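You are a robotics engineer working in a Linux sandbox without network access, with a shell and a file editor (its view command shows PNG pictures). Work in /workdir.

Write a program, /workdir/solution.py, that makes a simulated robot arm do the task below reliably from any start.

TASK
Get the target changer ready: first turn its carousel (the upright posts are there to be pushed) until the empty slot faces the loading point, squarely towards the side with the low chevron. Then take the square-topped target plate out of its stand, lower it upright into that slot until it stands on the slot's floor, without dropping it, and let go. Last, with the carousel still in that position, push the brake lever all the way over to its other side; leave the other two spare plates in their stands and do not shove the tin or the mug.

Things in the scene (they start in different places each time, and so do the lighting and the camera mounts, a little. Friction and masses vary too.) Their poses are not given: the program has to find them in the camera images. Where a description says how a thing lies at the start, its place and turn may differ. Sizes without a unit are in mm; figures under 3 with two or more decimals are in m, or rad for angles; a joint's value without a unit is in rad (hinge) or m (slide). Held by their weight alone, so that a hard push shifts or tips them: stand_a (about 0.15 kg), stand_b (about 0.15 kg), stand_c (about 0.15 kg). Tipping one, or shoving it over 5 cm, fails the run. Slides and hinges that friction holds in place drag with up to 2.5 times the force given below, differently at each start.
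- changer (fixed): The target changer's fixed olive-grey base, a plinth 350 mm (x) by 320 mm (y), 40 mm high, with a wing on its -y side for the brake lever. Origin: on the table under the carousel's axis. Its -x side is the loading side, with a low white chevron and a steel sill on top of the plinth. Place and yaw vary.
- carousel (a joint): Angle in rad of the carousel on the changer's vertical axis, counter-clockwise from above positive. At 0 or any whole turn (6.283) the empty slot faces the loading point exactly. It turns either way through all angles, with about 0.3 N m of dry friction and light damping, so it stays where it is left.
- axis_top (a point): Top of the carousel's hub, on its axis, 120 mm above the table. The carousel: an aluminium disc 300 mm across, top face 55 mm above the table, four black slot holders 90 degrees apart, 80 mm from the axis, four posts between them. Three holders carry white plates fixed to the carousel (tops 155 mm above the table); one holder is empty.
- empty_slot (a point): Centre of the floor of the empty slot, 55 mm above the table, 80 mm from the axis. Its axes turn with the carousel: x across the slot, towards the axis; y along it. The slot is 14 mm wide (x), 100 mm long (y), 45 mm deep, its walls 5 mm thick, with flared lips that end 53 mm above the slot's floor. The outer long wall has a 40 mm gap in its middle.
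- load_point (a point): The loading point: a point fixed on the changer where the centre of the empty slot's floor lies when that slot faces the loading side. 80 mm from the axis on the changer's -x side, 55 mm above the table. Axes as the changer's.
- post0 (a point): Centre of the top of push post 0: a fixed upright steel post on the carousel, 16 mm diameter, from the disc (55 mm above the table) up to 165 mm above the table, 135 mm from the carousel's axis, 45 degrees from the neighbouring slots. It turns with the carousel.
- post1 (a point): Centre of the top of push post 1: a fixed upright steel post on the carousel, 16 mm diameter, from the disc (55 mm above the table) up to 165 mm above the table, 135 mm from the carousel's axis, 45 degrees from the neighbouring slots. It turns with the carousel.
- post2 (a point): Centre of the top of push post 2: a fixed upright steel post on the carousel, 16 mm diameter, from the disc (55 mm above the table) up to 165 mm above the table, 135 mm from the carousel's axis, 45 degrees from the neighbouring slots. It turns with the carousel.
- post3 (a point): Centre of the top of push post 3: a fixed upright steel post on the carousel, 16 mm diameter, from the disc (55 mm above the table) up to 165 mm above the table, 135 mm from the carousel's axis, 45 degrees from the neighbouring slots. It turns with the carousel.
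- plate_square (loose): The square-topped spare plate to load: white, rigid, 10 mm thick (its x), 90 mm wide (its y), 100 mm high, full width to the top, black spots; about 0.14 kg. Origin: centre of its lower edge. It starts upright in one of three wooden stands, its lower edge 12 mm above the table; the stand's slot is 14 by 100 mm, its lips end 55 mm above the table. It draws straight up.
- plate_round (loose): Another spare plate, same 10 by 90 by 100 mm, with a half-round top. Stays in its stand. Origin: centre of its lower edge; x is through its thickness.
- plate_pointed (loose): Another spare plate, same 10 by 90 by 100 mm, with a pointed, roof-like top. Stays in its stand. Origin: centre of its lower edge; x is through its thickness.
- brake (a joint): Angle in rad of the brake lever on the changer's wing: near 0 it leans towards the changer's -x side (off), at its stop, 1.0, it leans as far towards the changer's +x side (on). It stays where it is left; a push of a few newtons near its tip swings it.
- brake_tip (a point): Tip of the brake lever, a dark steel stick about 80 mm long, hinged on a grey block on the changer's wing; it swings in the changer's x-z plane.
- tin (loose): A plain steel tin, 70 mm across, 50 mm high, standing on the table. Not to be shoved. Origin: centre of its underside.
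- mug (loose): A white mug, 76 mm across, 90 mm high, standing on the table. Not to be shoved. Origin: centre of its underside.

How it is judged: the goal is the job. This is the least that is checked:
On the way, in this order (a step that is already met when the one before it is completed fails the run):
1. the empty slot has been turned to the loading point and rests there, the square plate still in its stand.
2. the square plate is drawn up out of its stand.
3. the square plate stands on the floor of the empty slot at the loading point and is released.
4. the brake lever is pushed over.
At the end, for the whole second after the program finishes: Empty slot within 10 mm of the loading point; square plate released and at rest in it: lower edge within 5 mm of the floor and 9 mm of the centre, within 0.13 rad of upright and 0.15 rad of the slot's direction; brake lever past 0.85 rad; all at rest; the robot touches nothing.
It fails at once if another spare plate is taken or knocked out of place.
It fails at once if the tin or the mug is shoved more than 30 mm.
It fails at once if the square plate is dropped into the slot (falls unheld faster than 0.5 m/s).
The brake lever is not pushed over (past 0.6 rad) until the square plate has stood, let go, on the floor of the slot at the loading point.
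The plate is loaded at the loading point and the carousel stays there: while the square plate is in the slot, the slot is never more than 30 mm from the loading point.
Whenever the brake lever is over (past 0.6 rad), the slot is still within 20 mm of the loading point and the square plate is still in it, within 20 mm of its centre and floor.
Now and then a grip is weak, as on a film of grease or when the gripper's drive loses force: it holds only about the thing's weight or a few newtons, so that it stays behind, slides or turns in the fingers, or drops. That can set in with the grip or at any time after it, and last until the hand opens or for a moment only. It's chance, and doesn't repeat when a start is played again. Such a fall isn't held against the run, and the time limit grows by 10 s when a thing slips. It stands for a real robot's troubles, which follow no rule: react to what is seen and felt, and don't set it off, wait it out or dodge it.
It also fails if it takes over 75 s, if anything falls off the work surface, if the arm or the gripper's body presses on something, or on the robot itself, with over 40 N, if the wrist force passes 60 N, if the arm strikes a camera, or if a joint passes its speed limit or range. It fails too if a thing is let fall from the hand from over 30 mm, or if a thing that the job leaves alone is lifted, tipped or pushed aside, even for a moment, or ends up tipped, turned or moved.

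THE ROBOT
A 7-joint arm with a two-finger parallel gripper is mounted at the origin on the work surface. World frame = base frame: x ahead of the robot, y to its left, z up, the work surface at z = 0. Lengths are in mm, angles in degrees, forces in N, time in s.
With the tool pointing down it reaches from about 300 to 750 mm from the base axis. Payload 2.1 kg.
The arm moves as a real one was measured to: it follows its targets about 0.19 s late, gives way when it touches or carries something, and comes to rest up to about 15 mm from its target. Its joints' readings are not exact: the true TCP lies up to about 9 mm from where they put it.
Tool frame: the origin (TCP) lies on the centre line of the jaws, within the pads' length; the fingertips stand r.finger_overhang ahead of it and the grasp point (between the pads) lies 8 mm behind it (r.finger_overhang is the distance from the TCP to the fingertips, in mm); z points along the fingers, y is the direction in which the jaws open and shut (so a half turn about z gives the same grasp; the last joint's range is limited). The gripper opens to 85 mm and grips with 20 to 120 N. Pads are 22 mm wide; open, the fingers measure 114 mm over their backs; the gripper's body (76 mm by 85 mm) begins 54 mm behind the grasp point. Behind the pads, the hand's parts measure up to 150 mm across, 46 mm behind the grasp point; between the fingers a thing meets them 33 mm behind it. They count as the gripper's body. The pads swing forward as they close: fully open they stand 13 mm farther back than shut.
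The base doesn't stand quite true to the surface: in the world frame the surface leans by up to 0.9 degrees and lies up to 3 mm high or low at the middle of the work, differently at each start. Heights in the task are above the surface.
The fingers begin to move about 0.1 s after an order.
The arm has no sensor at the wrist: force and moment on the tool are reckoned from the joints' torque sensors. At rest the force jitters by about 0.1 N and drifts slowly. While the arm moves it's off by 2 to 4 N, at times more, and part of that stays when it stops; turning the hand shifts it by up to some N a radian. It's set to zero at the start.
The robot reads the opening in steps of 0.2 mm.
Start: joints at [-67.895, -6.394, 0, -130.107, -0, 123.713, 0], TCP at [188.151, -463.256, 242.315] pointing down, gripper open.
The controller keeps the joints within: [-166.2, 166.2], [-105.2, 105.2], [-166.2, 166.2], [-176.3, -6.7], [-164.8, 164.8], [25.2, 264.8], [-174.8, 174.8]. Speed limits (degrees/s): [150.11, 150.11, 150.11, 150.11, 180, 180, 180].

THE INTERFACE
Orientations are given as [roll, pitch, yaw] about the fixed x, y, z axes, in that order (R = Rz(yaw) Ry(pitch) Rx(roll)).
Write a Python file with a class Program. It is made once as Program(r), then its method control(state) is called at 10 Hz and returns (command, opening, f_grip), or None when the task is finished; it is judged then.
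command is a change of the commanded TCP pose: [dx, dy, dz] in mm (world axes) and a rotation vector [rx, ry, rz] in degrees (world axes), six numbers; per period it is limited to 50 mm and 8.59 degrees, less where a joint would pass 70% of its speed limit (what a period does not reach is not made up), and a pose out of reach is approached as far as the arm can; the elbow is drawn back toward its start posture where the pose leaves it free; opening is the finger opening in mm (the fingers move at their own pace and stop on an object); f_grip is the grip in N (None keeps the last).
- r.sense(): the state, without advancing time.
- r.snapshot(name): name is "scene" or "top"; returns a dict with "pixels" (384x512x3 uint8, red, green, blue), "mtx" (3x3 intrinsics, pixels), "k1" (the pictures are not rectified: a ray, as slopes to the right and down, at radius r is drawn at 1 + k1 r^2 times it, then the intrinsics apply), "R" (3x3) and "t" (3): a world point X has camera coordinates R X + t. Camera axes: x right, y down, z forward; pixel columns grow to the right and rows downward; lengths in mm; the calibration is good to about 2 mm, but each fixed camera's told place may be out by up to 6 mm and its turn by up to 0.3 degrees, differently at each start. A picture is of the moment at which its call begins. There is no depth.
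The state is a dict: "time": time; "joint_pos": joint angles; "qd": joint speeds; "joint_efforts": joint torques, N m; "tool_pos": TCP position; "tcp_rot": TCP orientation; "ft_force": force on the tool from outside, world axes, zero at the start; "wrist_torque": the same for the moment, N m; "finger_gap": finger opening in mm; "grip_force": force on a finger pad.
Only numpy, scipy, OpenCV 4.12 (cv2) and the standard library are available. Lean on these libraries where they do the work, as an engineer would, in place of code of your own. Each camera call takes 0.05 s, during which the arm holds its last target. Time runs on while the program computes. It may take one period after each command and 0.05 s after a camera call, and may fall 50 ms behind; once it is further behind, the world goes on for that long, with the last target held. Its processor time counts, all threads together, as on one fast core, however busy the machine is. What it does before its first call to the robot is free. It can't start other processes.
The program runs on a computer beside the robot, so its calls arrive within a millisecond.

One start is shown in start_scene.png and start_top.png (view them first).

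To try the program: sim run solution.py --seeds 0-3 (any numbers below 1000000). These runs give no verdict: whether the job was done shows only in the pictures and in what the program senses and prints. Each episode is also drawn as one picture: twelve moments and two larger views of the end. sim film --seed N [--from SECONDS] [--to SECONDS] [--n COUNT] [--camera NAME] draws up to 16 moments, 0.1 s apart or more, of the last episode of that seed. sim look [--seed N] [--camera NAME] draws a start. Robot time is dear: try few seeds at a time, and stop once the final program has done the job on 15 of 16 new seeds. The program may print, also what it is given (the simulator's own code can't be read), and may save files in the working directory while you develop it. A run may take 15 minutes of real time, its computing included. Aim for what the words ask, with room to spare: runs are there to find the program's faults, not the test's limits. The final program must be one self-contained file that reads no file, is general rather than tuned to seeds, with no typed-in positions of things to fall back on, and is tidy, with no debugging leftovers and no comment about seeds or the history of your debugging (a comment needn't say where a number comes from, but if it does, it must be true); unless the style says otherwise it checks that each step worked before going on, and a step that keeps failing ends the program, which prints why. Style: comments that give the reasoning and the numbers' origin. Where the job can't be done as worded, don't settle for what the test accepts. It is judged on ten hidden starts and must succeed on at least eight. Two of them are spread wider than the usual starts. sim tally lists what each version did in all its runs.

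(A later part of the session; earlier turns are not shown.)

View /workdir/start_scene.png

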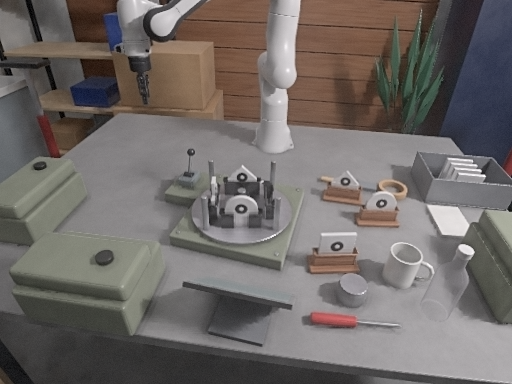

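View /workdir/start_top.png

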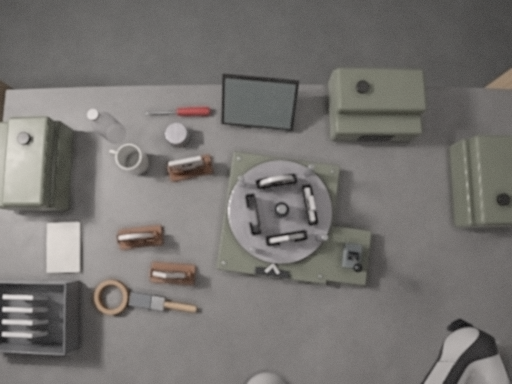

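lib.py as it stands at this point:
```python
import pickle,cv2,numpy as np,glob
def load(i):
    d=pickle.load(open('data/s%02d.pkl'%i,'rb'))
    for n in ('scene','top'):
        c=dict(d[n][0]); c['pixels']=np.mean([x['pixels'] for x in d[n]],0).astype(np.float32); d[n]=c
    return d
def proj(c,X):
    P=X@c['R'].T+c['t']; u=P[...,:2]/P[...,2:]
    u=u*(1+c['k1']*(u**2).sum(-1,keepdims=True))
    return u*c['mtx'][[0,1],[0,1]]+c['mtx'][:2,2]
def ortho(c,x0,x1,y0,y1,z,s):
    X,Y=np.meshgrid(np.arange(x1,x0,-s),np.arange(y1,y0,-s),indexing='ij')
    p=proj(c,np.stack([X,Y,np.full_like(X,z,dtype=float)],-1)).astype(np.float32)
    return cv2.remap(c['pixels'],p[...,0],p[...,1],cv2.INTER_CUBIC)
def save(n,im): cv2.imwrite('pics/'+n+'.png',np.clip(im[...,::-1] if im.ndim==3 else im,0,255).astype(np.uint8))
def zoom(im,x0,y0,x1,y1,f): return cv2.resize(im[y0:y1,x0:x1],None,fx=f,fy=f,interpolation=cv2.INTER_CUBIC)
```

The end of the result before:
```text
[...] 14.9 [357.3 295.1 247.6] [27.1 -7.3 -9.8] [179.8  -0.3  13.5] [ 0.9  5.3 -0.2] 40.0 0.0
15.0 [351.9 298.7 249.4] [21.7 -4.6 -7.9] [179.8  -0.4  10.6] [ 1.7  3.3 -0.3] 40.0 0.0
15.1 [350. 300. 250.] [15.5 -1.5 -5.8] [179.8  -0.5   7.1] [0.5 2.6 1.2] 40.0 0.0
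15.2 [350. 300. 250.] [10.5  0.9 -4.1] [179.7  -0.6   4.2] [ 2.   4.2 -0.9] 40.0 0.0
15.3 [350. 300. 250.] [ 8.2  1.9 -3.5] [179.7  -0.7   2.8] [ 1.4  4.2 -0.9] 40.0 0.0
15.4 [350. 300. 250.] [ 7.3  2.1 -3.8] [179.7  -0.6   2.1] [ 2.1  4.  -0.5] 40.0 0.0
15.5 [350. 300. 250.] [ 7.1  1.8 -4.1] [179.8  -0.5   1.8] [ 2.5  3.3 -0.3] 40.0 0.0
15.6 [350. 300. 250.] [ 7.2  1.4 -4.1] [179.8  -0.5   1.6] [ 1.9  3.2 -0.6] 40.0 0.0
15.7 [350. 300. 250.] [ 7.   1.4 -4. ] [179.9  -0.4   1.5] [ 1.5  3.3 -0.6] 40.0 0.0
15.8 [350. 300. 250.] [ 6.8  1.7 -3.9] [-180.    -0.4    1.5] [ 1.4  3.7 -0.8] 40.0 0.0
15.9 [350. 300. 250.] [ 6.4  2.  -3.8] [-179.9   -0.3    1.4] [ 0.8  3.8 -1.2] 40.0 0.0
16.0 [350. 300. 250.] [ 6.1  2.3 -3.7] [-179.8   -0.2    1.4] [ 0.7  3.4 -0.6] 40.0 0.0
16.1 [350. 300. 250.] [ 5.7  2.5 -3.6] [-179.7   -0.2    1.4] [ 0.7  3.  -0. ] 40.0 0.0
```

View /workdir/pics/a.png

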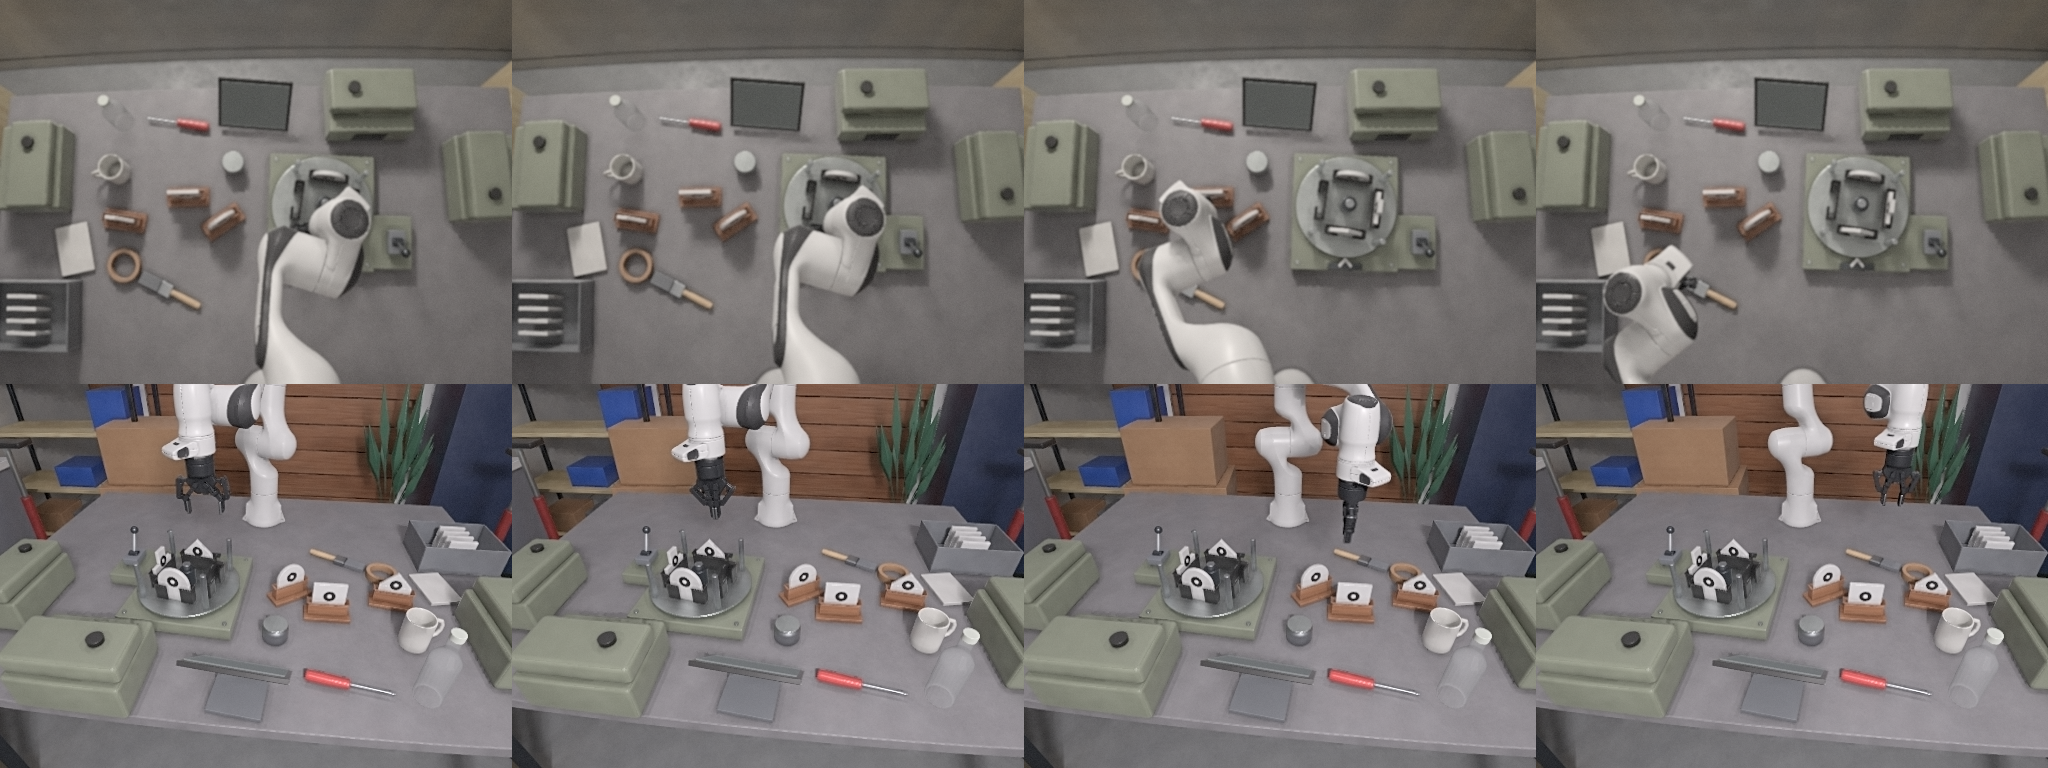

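```bash
cd /workdir; cat > geo.py <<'E'
from lib import *
from scipy.optimize import minimize
from scipy.ndimage import map_coordinates as mc
def rz(a): return np.array([[np.cos(a),-np.sin(a),0],[np.sin(a),np.cos(a),0],[0,0,1]])
def samp(im,c,X):
    p=proj(c,X); return mc(im,[p[...,1],p[...,0]],order=1)
def local(c,pose,z,hx,hy,s):
    X,Y=np.meshgrid(np.arange(hx,-hx,-s),np.arange(hy,-hy,-s),indexing='ij')
    W=np.stack([X,Y,np.full_like(X,z,dtype=float)],-1)@rz(pose[2]).T+[pose[0],pose[1],0]
    p=proj(c,W).astype(np.float32); return cv2.remap(c['pixels'],p[...,0],p[...,1],cv2.INTER_CUBIC)
def plane(c,pose,x,hy,z0,z1,s):
    Z,Y=np.meshgrid(np.arange(z1,z0,-s),np.arange(-hy,hy,s),indexing='ij')
    W=np.stack([np.full_like(Z,x,dtype=float),Y,Z],-1)@rz(pose[2]).T+[pose[0],pose[1],0]
    p=proj(c,W).astype(np.float32); return cv2.remap(c['pixels'],p[...,0],p[...,1],cv2.INTER_CUBIC)
def grid(im,h0,h1,s,step,sy=-1):
    im=im.copy()
    for v in range(-400,401,step):
        r=int(round((h0-v)/s)); q=int(round((h1+sy*v)/s))
        if 0<=r<im.shape[0]: im[r,::4]=(0,0,255); cv2.putText(im,str(v),(0,r),0,.4,(255,255,0))
        if 0<=q<im.shape[1]: im[::4,q]=(0,0,255); cv2.putText(im,str(v),(q,12),0,.4,(255,255,0))
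    return im
if __name__=='__main__':
  out=[];A=[];B=[]
  for i in range(12):
    c=load(i)['top']; im=c['pixels']; g=(im[...,1]-im[...,2])/(im.sum(-1)+10)*3
    o=ortho(dict(c,pixels=g),150,950,-650,350,40,5.)
    best=(-1,)
    X,Y=np.meshgrid(np.arange(225,-226,-5.),np.arange(225,-226,-5.),indexing='ij')
    for a in np.radians(np.arange(-44,45,3)):
        u=X*np.cos(a)+Y*np.sin(a); v=-X*np.sin(a)+Y*np.cos(a)
        T=((abs(u)<175)&(abs(v)<160)&(np.hypot(u,v)>150)).astype(np.float32)
        _,m,_,l=cv2.minMaxLoc(cv2.matchTemplate(o,T,cv2.TM_CCOEFF_NORMED))
        if m>best[0]: best=(m,950-5*(l[1]+45),350-5*(l[0]+45),a)
    t=np.linspace(-1,1,40); th=np.linspace(0,6.28,100)
    P=np.r_[np.c_[t*0+175,t*150,t*0+40],np.c_[t*70+90,t*0-160,t*0+40],np.c_[t*160,t*0+160,t*0+30],np.c_[t*0-175,t*50+105,t*0+30],np.c_[t*0-175,t*50-105,t*0+30],np.c_[150*np.cos(th),150*np.sin(th),th*0+55]]
    N=np.r_[np.tile([-1,0,0],(40,1)),np.tile([0,1,0],(40,1)),np.tile([0,-1,0],(40,1)),np.tile([1,0,0],(80,1)),np.c_[np.cos(th),np.sin(th),th*0]]
    f=lambda p:-(samp(g,c,(P+3*N)@rz(p[2]/100).T+[p[0],p[1],0])-samp(g,c,(P-3*N)@rz(p[2]/100).T+[p[0],p[1],0])).mean()
    p0=np.array([best[1],best[2],best[3]*100]); p=minimize(f,p0,method='Nelder-Mead',options=dict(initial_simplex=p0+np.r_[np.zeros((1,3)),np.eye(3)*2])).x; p[2]/=100
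    L=im.mean(-1); H=np.r_[np.c_[t*0+69,t*52,t*0+104],np.c_[t*10+80,t*0+55,t*0+104],np.c_[t*10+80,t*0-55,t*0+104]]
    an=np.radians(np.arange(0,90,.5)); sc=[sum(samp(L,c,H@rz(a+k*np.pi/2).T+[p[0],p[1],0]).mean() for k in range(4)) for a in an]; a=an[np.argmin(sc)]
    w=[samp(L,c,np.c_[t*0-80,t*40,t*0+130]@rz(a+k*np.pi/2).T+[p[0],p[1],0]).mean() for k in range(4)]; a+=np.argmin(w)*np.pi/2
    print(i,np.round(best,2),p.round(2),np.degrees(a-p[2]).round(1),np.round(w)); out.append((*p,a))
    A.append(local(c,p,40,200,320,.5)); B.append(local(c,(p[0],p[1],a),106,160,160,.4))
  np.save('poses.npy',out)
  save('a',grid(np.mean(A,0)*1.5,200,320,.5,20)); save('b',grid(np.mean(B,0)*1.5,160,160,.4,20))
E
python3 geo.py
```

View /workdir/pics/a.png

View /workdir/pics/b.png

```text
0 [ 6.70e-01  5.45e+02 -1.55e+02 -9.00e-02] [ 5.4946e+02 -1.5077e+02 -1.9000e-01] 268.9 [173. 150. 102. 163.]
1 [ 6.50e-01  5.35e+02 -1.70e+02 -3.00e-02] [ 5.4223e+02 -1.6514e+02 -1.2000e-01] 266.7 [177. 137.  94. 158.]
2 [ 6.50e-01  5.35e+02 -2.25e+02 -1.90e-01] [ 5.3778e+02 -2.2231e+02 -1.2000e-01] 204.0 [176. 165.  87. 166.]
3 [ 6.70e-01  5.15e+02 -1.95e+02  2.00e-02] [ 5.0744e+02 -1.9283e+02  2.0000e-02] 203.1 [ 71. 136.  64. 101.]
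4 [ 6.70e-01  5.15e+02 -1.80e+02  1.20e-01] [ 5.171e+02 -1.762e+02  1.500e-01] 126.1 [158.  82. 143. 163.]
5 [ 6.90e-01  5.25e+02 -2.35e+02  1.20e-01] [ 5.2988e+02 -2.3385e+02  4.0000e-02] 114.0 [171.  74. 164. 162.]
6 [ 5.40e-01  5.85e+02 -1.05e+02  2.00e-02] [ 5.8687e+02 -1.0149e+02  2.0000e-02] 85.7 [ 72. 138. 161. 154.]
7 [ 6.60e-01  5.45e+02 -1.90e+02 -9.00e-02] [ 5.4016e+02 -1.8773e+02 -1.4000e-01] 205.3 [ 90.  75.  61. 157.]
8 [ 6.2e-01  5.5e+02 -1.7e+02 -3.0e-02] [ 5.4649e+02 -1.6876e+02 -2.0000e-02] 219.9 [ 94. 118.  54. 103.]
9 [ 6.20e-01  5.60e+02 -1.45e+02  1.20e-01] [ 5.6263e+02 -1.4429e+02  1.5000e-01] 261.9 [150. 156. 137.  84.]
10 [ 6.70e-01  5.35e+02 -7.50e+01 -1.40e-01] [ 5.2903e+02 -6.9370e+01 -1.9000e-01] 195.2 [105. 150.  72. 139.]
11 [ 5.70e-01  5.85e+02 -1.20e+02  2.80e-01] [ 5.8471e+02 -1.1621e+02  2.9000e-01] 95.7 [179.  73. 163. 179.]
```

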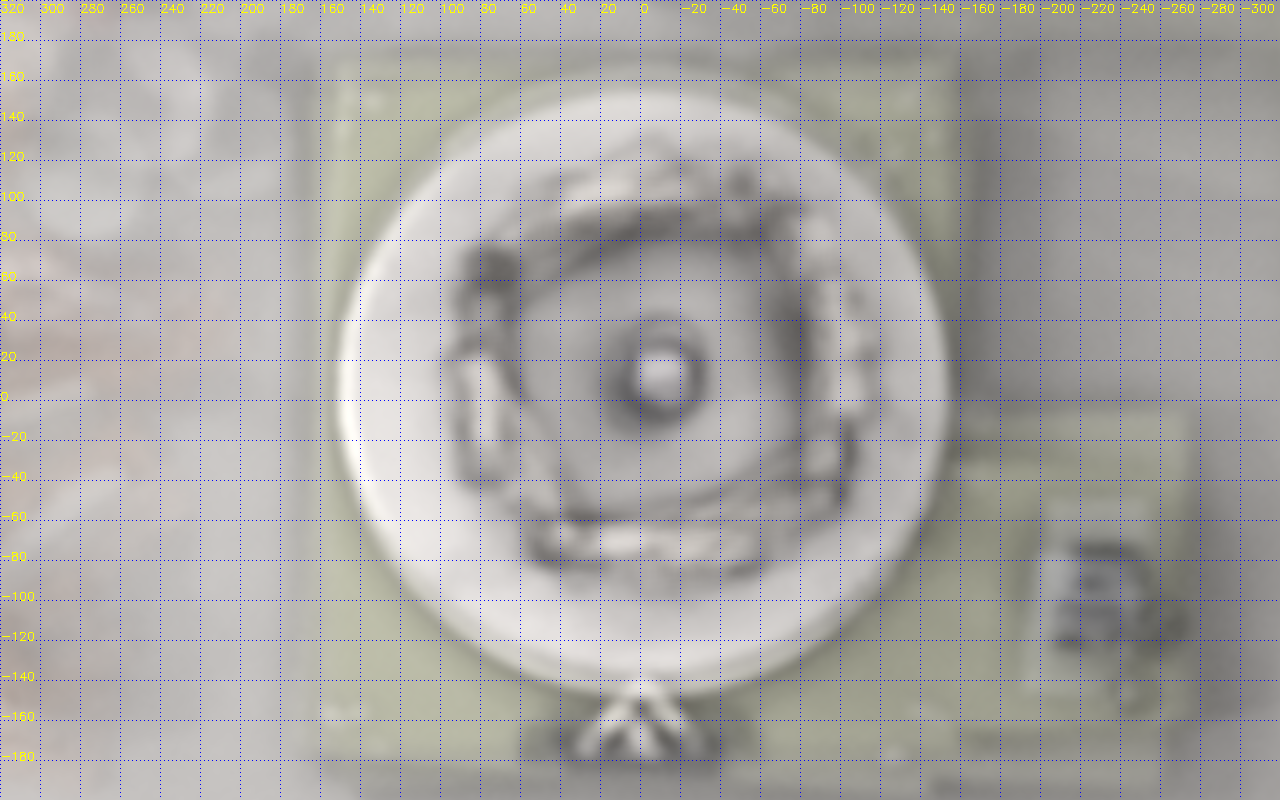

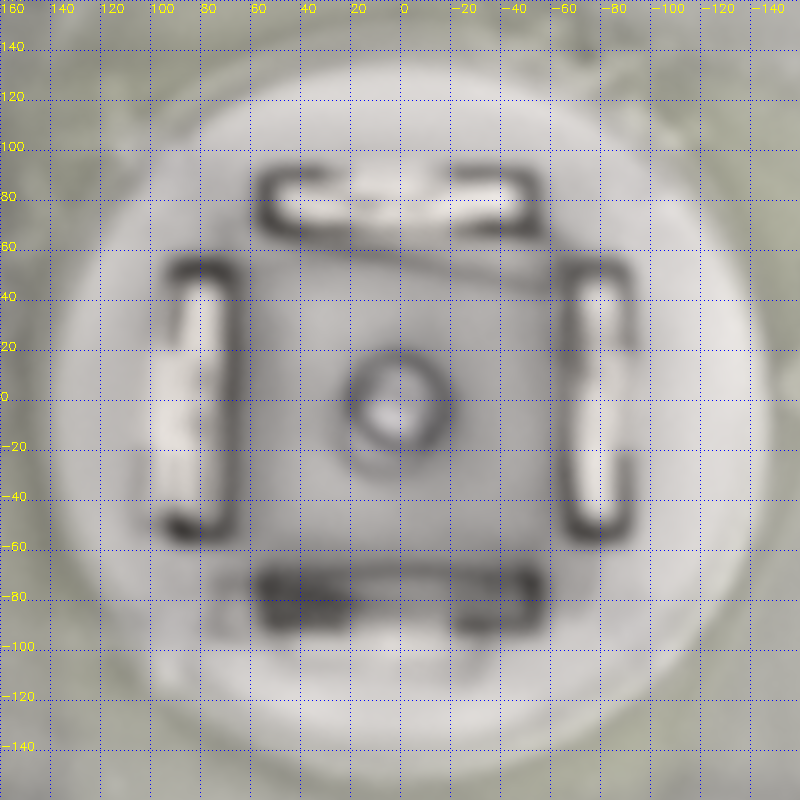

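```bash
cd /workdir; python3 -c "
from geo import *
P=np.load('poses.npy');A=[];G=[]
for i in (1,6,3):
    c=load(i)['top'];o=local(c,(P[i,0],P[i,1],{1:-.025,6:-.04,3:0}[i]),40,220,320,.7); A.append(grid(o*1.5,220,320,.7,40))
    g=(o[...,1]-o[...,2])/(o.sum(-1)+10)*3; G.append(np.dstack([g*600+60]*3))
save('a',np.hstack([np.vstack(A),np.vstack(G)]))
"
```

View /workdir/pics/a.png

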